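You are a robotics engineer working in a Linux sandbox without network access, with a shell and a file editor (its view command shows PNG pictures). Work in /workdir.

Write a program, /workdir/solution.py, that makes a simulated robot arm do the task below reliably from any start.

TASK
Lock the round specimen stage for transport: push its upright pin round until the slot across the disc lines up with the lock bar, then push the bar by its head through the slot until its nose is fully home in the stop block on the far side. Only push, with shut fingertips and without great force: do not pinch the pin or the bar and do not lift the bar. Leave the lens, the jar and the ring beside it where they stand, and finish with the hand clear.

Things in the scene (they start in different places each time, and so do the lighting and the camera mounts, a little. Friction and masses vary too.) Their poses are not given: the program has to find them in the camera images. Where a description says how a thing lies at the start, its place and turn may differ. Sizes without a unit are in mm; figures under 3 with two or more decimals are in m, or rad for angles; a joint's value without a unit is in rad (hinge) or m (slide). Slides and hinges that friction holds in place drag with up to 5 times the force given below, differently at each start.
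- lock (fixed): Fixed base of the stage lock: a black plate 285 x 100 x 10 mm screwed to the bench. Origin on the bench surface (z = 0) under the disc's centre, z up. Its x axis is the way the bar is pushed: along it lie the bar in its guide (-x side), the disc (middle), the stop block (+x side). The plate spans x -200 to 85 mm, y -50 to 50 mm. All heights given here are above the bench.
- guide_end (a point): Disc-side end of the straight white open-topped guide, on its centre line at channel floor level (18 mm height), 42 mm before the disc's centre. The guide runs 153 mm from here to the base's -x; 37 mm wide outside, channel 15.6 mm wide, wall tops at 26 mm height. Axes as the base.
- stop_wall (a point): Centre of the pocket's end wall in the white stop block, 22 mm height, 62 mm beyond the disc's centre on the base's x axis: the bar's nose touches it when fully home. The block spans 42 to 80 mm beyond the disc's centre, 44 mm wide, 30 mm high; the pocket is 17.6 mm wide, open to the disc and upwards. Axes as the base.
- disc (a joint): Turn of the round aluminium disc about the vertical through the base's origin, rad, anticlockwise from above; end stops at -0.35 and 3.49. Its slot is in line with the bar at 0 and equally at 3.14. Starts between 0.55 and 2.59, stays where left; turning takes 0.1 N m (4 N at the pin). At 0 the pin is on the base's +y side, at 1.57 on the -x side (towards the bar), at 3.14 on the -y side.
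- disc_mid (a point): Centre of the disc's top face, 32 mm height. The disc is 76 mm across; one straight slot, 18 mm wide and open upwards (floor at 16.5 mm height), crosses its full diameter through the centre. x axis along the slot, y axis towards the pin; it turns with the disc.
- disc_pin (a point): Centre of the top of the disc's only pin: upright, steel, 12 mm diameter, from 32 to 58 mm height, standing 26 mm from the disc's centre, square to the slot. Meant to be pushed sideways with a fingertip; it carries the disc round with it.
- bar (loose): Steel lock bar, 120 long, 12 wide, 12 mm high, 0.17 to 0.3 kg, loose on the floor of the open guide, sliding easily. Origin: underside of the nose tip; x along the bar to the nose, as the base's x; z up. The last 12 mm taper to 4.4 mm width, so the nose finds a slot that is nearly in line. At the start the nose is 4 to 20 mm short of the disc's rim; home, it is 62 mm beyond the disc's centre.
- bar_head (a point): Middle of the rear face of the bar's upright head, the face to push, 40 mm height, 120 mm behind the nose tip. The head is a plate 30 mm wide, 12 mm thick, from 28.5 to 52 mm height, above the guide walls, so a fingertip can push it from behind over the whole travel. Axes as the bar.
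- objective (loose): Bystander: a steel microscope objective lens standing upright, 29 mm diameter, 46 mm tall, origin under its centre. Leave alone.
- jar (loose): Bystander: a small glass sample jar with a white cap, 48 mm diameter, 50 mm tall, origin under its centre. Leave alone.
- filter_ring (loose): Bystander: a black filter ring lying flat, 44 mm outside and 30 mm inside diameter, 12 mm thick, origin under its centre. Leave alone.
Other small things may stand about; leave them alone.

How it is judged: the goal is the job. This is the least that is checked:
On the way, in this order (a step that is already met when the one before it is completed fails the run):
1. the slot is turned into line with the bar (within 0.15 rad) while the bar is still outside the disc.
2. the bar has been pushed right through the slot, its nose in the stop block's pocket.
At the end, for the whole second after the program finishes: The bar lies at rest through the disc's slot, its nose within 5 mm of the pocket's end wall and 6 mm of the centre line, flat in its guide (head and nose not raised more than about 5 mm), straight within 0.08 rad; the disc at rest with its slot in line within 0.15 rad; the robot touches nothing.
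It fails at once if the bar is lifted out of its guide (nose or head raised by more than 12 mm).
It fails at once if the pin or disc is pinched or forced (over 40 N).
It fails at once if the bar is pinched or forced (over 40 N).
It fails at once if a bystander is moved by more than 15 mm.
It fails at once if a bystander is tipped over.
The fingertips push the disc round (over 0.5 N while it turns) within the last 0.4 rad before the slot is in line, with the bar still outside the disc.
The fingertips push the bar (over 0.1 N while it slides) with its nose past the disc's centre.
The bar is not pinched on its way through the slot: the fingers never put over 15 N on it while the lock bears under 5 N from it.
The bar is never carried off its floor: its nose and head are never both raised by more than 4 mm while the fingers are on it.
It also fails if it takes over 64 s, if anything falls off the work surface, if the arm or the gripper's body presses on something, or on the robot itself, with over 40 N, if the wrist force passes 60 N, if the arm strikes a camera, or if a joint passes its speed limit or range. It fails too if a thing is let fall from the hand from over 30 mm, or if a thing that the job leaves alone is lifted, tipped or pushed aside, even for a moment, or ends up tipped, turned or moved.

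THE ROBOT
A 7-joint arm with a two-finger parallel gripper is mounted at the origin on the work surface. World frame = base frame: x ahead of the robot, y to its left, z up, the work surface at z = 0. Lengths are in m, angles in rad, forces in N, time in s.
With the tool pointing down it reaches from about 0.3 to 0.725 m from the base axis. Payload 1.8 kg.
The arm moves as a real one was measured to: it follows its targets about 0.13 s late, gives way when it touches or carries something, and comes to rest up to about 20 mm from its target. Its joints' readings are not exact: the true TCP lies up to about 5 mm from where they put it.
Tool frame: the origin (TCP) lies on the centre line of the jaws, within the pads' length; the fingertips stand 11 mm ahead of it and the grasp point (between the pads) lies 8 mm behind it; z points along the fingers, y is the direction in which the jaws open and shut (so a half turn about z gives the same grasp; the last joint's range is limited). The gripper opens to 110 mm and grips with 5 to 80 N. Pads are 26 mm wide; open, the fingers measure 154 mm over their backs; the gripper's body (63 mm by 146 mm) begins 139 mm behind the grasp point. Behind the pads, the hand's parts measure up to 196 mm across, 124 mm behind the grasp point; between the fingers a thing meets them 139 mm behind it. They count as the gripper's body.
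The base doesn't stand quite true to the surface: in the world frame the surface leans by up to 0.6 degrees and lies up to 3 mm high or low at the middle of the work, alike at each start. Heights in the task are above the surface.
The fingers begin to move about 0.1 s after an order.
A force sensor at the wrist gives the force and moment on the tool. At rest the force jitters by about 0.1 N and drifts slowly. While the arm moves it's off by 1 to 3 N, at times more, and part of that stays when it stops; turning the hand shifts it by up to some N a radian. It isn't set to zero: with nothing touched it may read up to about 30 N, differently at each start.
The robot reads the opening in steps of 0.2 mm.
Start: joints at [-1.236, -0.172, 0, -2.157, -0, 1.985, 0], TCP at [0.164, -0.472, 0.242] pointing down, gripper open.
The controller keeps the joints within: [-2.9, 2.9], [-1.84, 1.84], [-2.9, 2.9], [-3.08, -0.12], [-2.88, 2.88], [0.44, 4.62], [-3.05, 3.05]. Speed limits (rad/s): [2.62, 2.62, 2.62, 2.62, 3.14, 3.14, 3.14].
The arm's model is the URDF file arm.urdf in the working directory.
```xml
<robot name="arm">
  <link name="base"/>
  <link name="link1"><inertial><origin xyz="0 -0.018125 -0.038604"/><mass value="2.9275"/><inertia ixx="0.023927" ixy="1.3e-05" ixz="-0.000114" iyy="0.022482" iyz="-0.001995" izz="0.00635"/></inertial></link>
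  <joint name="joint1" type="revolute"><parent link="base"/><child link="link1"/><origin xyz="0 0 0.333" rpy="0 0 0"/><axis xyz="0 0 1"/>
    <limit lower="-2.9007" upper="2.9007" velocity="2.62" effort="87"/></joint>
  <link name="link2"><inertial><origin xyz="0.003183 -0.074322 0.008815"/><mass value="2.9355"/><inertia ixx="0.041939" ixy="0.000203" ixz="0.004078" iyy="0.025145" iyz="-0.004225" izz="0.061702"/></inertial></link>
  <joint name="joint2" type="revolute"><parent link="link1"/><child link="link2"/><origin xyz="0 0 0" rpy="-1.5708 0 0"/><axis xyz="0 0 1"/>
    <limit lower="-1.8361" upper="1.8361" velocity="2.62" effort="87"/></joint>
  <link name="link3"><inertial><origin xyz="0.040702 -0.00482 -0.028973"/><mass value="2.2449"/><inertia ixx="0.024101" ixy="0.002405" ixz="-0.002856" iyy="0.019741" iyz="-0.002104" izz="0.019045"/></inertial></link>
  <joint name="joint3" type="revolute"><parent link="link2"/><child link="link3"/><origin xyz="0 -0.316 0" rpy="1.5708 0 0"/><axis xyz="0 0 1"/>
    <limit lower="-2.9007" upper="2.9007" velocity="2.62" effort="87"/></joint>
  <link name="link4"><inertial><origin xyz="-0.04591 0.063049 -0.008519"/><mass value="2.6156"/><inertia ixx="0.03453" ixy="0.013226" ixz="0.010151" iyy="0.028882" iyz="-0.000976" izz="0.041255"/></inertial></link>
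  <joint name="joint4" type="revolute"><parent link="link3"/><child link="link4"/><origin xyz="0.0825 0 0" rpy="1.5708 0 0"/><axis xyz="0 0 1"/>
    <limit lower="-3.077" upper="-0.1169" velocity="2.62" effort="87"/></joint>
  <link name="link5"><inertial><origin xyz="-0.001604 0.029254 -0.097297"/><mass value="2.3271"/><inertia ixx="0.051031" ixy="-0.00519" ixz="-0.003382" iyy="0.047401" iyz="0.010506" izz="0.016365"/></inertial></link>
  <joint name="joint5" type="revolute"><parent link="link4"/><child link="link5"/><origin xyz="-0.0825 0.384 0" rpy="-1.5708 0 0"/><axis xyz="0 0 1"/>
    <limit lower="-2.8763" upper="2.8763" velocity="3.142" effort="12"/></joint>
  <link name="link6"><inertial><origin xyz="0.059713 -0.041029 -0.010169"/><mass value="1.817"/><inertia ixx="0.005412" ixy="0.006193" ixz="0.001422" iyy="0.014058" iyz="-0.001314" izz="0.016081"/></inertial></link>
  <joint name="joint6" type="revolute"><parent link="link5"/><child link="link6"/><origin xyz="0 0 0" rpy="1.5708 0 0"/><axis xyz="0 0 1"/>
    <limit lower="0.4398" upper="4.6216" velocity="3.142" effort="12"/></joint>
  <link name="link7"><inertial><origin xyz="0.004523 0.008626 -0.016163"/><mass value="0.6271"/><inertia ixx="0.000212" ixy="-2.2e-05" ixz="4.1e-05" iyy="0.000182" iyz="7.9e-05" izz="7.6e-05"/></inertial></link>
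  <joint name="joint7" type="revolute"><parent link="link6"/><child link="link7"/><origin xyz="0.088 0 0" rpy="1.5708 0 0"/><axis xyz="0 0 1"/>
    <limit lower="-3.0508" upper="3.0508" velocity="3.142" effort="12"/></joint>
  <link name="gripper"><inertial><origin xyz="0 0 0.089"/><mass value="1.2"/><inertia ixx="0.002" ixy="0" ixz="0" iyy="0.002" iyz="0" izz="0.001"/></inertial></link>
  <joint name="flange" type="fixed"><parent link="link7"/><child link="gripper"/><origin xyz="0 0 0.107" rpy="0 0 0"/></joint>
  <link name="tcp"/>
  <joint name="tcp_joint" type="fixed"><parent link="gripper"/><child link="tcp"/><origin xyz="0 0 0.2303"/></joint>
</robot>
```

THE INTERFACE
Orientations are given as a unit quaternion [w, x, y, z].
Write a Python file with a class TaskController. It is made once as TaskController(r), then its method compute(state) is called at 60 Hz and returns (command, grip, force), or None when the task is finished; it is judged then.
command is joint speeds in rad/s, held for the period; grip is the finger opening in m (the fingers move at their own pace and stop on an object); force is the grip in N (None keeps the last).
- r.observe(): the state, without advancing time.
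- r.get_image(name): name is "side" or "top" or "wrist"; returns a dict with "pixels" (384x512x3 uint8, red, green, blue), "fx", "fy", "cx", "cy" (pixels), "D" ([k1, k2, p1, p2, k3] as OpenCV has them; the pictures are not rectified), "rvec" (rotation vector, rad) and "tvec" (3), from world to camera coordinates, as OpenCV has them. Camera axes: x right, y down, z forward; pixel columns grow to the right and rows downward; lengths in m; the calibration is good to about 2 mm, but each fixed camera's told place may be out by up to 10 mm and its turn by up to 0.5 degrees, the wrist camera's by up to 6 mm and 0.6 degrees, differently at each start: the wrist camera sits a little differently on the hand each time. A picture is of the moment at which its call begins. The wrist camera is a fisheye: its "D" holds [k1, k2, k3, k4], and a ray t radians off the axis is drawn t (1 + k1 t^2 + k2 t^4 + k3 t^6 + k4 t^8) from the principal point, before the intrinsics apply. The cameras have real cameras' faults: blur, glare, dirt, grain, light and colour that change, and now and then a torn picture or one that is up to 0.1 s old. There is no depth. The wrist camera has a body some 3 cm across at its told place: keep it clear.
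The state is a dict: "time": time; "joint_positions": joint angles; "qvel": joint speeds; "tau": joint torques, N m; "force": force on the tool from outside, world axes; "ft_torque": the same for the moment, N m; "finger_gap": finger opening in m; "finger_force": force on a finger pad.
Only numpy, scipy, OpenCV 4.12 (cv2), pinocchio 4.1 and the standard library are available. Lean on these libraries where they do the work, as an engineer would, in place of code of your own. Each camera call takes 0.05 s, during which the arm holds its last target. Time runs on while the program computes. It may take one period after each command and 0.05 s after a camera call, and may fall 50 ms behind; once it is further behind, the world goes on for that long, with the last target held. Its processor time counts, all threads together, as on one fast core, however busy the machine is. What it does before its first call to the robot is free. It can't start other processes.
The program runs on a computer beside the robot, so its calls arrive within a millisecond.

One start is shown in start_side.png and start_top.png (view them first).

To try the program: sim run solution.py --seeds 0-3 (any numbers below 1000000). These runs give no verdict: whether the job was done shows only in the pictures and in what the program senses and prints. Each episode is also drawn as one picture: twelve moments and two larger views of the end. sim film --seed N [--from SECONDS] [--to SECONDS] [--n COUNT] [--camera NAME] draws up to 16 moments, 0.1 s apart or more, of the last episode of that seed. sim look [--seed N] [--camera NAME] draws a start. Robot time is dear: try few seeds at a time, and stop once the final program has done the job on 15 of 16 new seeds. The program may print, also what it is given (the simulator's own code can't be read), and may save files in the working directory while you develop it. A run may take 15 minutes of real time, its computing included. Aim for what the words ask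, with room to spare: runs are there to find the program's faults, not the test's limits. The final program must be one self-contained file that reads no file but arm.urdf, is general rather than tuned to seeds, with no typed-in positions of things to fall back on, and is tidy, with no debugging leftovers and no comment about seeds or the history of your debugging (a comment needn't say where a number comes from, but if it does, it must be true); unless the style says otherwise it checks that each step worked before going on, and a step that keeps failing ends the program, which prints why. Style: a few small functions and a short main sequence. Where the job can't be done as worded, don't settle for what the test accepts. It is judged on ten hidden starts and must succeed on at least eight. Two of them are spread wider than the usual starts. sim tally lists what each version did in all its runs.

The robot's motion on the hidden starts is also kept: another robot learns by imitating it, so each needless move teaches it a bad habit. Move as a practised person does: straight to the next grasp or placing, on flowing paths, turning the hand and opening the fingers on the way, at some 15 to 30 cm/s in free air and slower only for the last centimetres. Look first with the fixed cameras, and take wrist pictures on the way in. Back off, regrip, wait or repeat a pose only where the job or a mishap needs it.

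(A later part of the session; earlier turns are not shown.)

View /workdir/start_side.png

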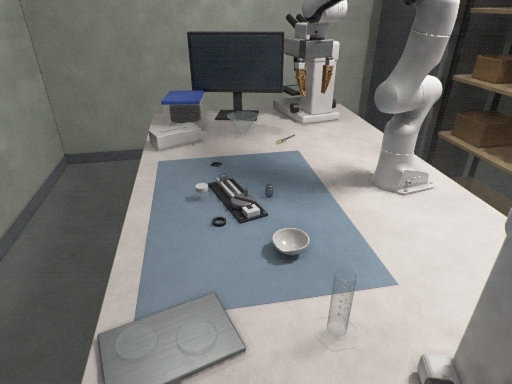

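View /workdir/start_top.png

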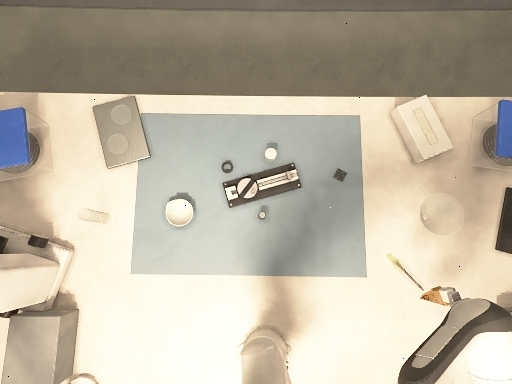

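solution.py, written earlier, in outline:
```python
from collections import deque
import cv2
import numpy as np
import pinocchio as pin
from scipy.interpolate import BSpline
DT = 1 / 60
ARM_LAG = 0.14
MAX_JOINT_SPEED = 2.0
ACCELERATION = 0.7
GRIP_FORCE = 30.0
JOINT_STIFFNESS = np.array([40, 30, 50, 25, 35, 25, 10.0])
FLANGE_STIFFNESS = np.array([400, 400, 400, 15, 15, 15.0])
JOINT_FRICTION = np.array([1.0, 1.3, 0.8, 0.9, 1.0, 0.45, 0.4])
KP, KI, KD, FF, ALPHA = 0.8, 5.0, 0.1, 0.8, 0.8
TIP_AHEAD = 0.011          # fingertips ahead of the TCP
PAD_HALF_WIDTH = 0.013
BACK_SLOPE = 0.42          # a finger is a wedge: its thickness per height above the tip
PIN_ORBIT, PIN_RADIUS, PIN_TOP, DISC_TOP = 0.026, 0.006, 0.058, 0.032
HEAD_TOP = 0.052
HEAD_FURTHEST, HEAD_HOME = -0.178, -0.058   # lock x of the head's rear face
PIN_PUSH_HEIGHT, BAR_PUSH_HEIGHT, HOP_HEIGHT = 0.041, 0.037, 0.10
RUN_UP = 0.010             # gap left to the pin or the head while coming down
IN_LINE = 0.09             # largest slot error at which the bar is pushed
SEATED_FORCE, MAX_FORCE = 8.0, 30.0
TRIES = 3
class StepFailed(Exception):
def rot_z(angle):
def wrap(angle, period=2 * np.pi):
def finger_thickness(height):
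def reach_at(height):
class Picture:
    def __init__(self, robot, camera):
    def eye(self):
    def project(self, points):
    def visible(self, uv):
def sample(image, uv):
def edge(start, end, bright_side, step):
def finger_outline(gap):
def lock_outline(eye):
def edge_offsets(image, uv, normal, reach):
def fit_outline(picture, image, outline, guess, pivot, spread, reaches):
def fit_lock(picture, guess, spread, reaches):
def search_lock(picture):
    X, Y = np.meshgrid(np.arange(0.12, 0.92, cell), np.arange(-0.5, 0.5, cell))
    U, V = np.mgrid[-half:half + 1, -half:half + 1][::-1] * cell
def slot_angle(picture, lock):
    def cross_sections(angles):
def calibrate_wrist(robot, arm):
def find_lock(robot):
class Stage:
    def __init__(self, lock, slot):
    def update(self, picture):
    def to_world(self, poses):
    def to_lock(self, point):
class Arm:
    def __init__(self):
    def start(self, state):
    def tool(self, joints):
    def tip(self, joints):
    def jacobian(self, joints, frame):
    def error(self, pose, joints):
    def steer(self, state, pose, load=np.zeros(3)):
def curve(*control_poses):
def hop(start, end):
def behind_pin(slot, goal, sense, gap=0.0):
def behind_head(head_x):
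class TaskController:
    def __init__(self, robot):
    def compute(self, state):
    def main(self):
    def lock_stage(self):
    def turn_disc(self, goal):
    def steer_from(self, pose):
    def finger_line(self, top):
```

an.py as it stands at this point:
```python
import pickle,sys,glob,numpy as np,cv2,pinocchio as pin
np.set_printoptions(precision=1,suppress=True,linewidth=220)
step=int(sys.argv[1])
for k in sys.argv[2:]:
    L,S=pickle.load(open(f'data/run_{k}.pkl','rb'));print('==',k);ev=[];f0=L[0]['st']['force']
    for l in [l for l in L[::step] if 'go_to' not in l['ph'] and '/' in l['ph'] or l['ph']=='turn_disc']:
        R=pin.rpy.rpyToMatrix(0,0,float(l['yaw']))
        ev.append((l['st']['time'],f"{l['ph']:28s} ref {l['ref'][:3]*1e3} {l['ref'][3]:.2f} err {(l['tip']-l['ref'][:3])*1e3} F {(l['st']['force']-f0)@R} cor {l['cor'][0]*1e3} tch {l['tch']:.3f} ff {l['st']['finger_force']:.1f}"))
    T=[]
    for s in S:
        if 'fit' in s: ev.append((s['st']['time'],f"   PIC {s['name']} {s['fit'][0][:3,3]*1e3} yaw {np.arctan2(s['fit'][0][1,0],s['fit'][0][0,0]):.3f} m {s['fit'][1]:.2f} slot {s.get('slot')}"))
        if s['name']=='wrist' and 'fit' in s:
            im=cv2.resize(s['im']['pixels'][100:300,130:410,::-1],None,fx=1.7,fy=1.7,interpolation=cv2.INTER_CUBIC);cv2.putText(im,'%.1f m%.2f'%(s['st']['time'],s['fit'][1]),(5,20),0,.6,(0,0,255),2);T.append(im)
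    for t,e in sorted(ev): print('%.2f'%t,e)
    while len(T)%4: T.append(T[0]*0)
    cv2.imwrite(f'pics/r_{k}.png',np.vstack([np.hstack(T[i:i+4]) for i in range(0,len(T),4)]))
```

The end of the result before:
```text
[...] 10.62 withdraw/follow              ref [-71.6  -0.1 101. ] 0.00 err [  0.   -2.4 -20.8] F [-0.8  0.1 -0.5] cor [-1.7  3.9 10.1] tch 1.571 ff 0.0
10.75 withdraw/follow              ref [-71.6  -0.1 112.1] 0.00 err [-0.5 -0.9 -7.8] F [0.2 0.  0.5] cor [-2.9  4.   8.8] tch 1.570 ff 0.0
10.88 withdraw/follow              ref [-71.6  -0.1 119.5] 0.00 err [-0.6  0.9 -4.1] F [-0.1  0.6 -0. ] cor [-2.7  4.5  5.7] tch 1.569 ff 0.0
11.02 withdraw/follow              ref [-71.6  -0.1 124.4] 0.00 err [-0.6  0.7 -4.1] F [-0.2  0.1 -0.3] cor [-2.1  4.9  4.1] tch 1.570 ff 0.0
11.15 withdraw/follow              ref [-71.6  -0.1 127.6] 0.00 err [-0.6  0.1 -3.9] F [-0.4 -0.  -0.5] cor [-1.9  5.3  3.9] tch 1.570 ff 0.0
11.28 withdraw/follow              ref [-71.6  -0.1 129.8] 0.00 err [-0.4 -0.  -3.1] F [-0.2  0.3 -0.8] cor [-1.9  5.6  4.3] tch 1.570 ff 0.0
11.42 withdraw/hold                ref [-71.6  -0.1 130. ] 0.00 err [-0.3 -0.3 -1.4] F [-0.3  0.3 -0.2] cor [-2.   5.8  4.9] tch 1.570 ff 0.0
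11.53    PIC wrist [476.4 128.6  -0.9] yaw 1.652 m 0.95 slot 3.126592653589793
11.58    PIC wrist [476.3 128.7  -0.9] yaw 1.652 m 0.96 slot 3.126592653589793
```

```bash
cd /workdir; cat > ov.py <<'E'
from solution import *
import pickle,sys
class R:
    def get_image(s,n): return sh['im']
for k in sys.argv[1:]:
    L,S=pickle.load(open(f'data/run_{k}.pkl','rb'));T=[]
    for sh in S:
        if sh['name']!='wrist' or 'fit' not in sh: continue
        P=Picture(R(),'wrist');P.view=pin.SE3(sh['view']);P.fingertip=sh['ft'];l=pin.SE3(sh['fit'][0]);o=lock_outline(l.actInv(P.eye()))
        uv=P.project(o[:,0]@l.rotation.T+l.translation);c=np.clip((uv.min(0)+uv.max(0))/2-[120,90],0,[272,204]).astype(int)
        im=cv2.resize(sh['im']['pixels'][c[1]:c[1]+180,c[0]:c[0]+240,::-1],None,fx=2,fy=2,interpolation=cv2.INTER_CUBIC)
        for p in uv[P.visible(uv)]: im[tuple(np.clip((p-c+.5)*2,0,[479,359]).astype(int)[::-1])]=(0,0,255)
        cv2.putText(im,'%.1f m%.2f'%(sh['st']['time'],sh['fit'][1]),(5,20),0,.6,(0,0,255),2);T.append(im)
    while len(T)%4: T.append(T[0]*0)
    cv2.imwrite(f'pics/r_{k}.png',np.vstack([np.hstack(T[i:i+4]) for i in range(0,len(T),4)]))
E
python3 ov.py 325_5224 289_5044
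```

View /workdir/pics/r_325_5224.png

View /workdir/pics/r_289_5044.png

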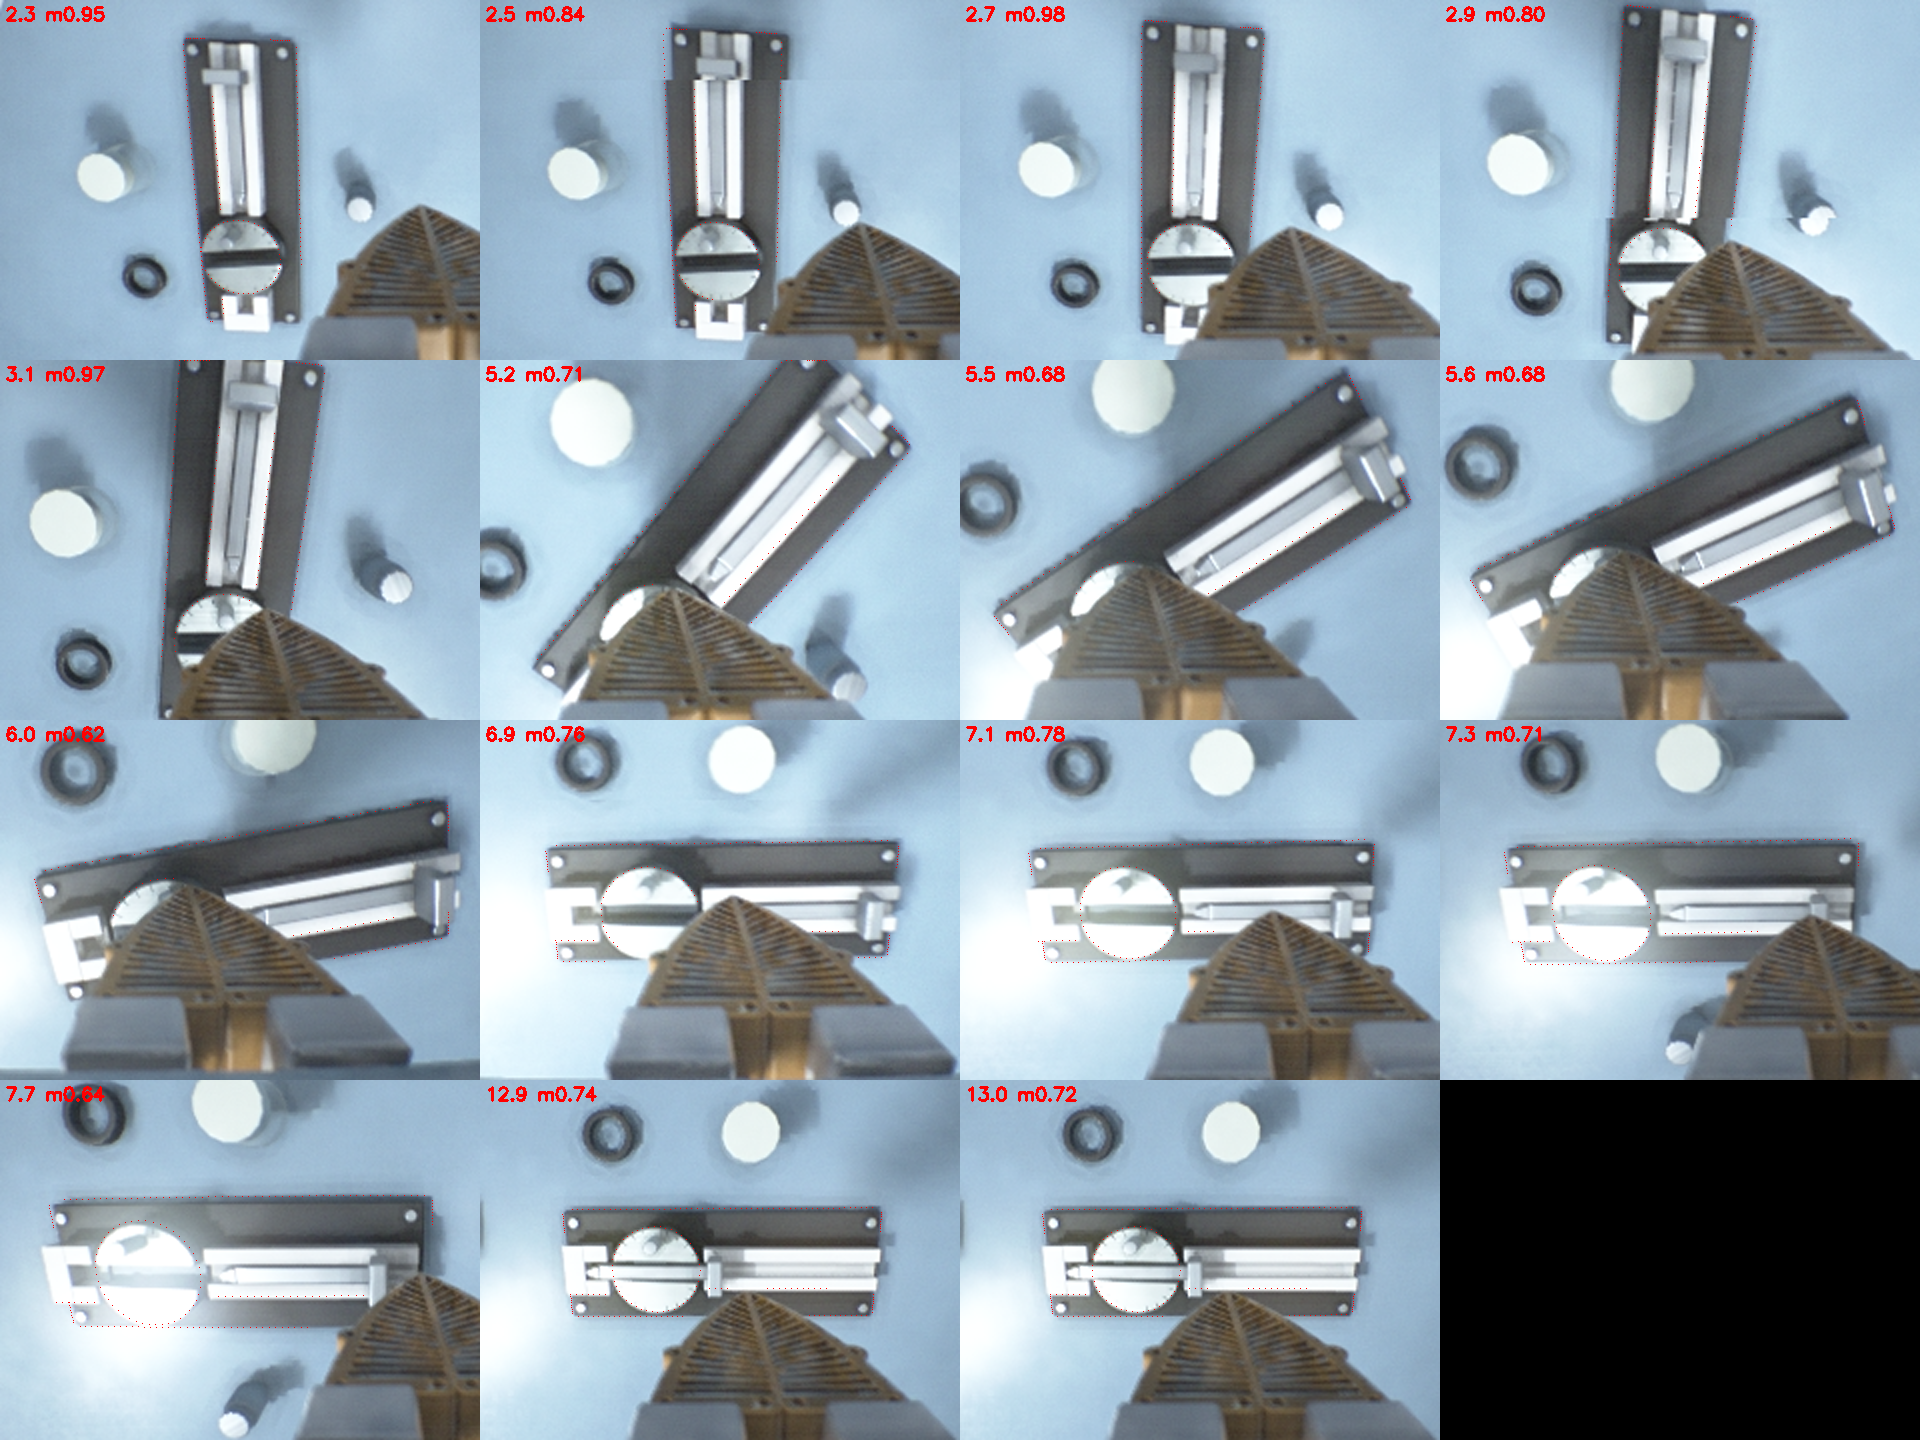

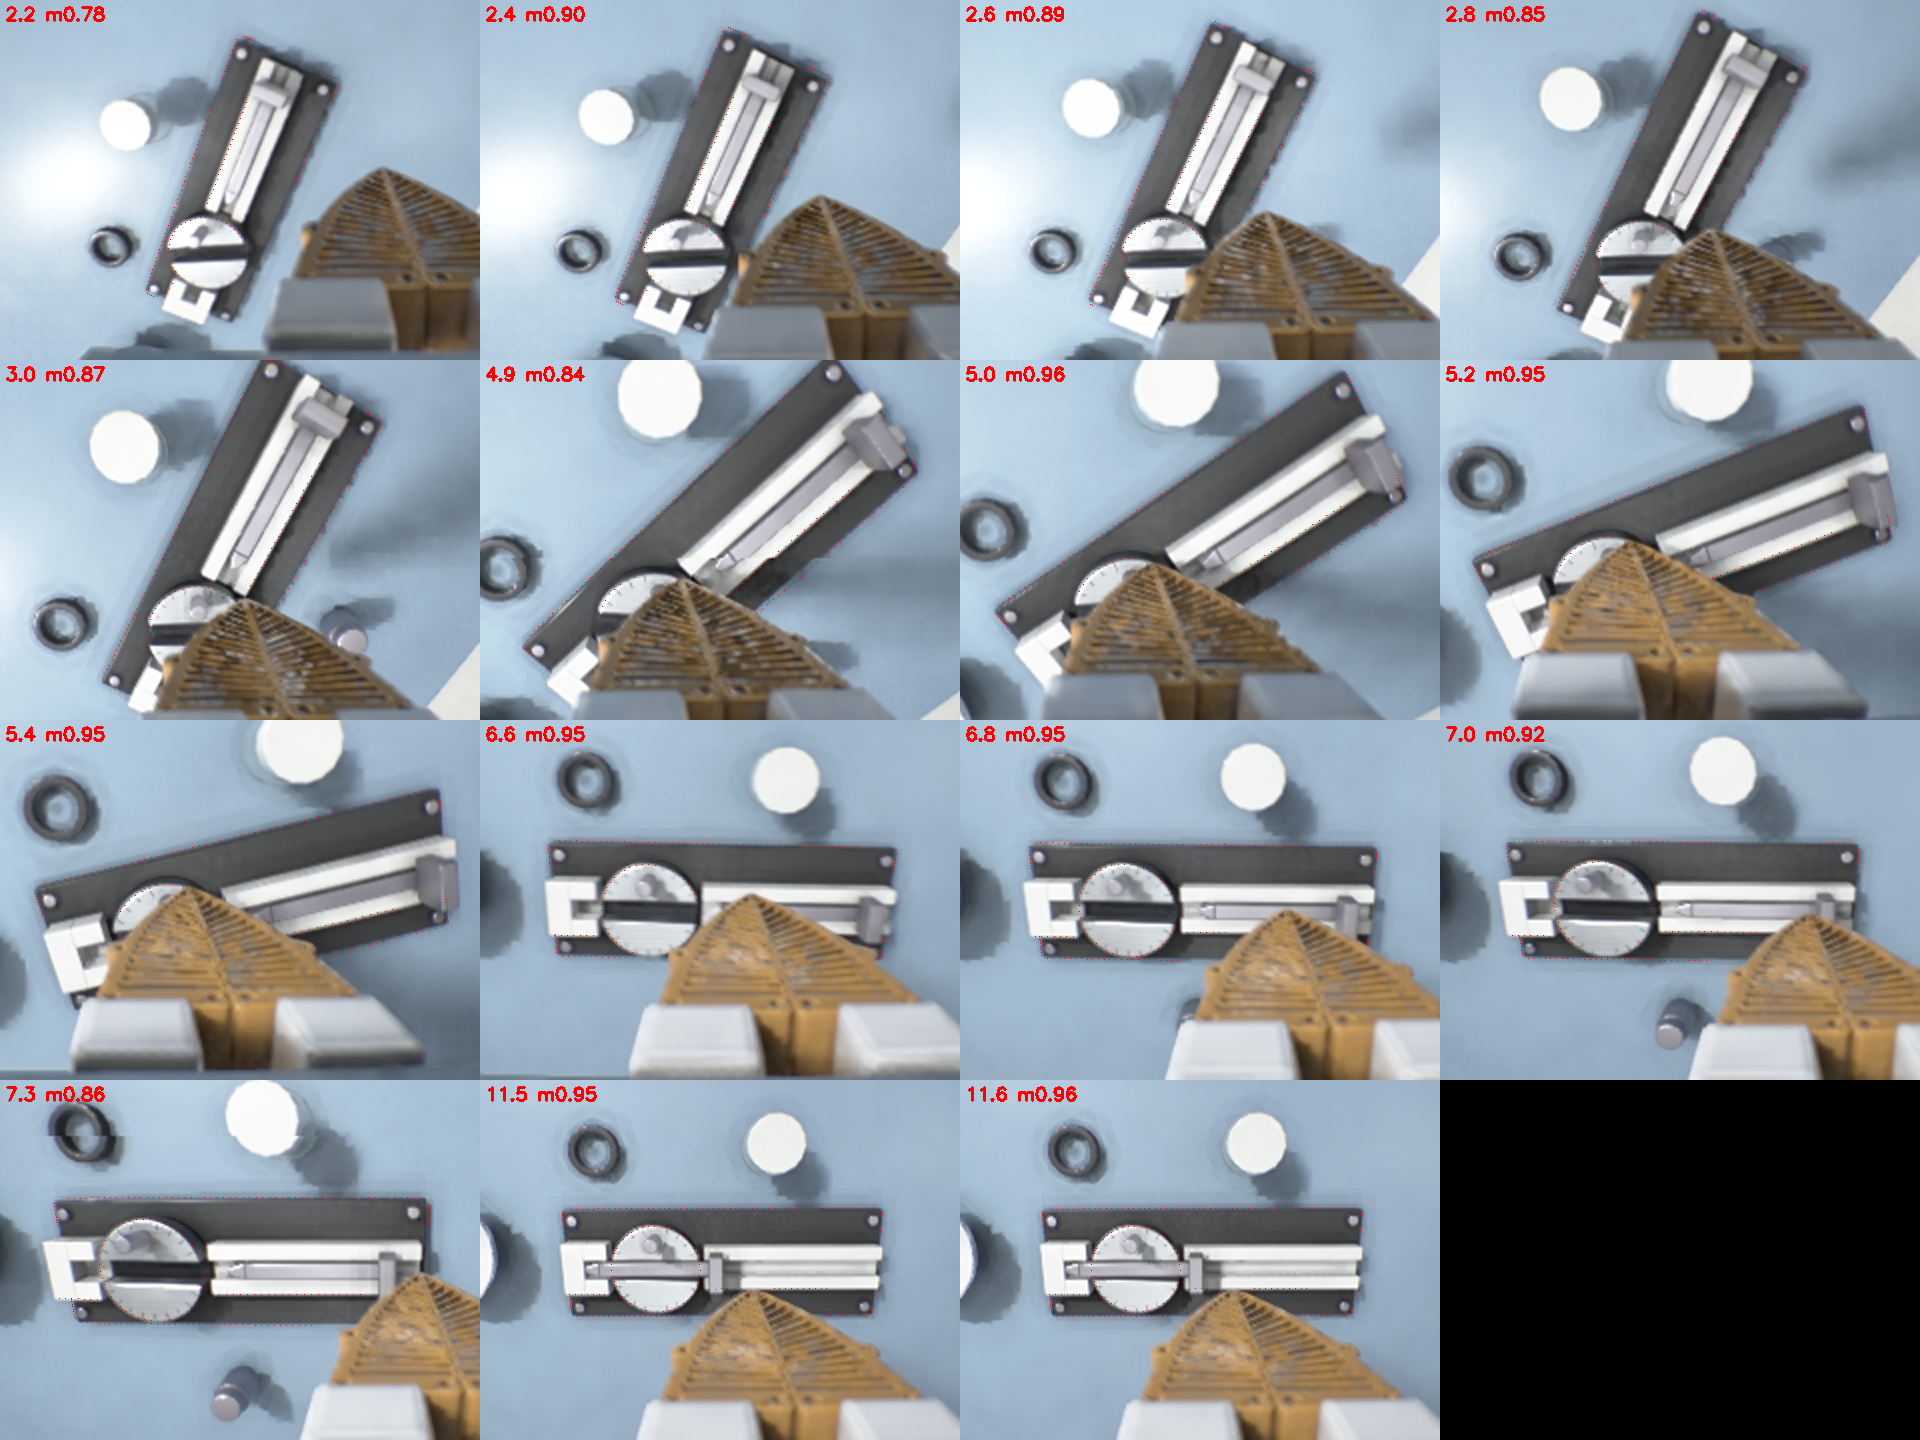

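```bash
cd /workdir; cat > sc.py <<'E'
from solution import *
import pickle,sys
class R:
    def get_image(s,n): return sh['im']
A=[];b=[];out=[]
for k in ('720_5188','289_5044'):
    L,S=pickle.load(open(f'data/run_{k}.pkl','rb'))
    for sh in S:
        if sh['name']!='wrist' or 'fit' not in sh or sh['fit'][1]<.92: continue
        P=Picture(R(),'wrist');P.view=pin.SE3(sh['view']);P.fingertip=sh['ft'];l=pin.SE3(sh['fit'][0]);e=l.actInv(P.eye())
        for i,(x,y) in enumerate(((-.19,.04),(-.19,-.04),(.075,.04),(.075,-.04))):
            X,Y=np.mgrid[-.008:.0081:.0005,-.008:.0081:.0005];uv=P.project(np.dstack([X+x,Y+y,X*0+.011])@l.rotation.T+l.translation)
            if not P.visible(uv).all(): continue
            g=sample(P.grey,uv);m=g>(np.percentile(g,20)+g.max())/2
            if m[0].any() or m[-1].any() or m[:,0].any() or m[:,-1].any(): continue
            out.append((i,X[m].mean()*1e3,Y[m].mean()*1e3,np.sqrt(m.sum()*.25/np.pi),(x-e[0])/e[2],(y-e[1])/e[2]))
o=np.array(out);np.set_printoptions(precision=2,suppress=True)
for i in range(4): print((o[:,0]==i).sum(),np.median(o[o[:,0]==i],0),o[o[:,0]==i].std(0))
X=np.vstack([np.c_[np.where(o[:,0]<2,-1,1),0*o[:,0],o[:,4]],np.c_[0*o[:,0],np.where(o[:,0]%2,-1,1),o[:,5]]]);print(np.linalg.lstsq(X,np.r_[o[:,1],o[:,2]],rcond=None)[0])
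E
python3 sc.py
```

```text
6 [ 0.   -0.63  0.66  3.9  -0.41  0.33] [0.   0.41 0.14 0.12 0.07 0.08]
13 [ 1.   -1.56 -0.1   3.95 -0.41  0.12] [0.   0.82 0.56 0.18 0.11 0.11]
9 [2.   1.83 0.79 4.17 0.35 0.33] [0.   0.26 0.27 0.44 0.08 0.09]
14 [3.   2.14 0.19 4.17 0.35 0.11] [0.   0.33 0.35 0.21 0.09 0.11]
[1.1  0.09 1.58]
```

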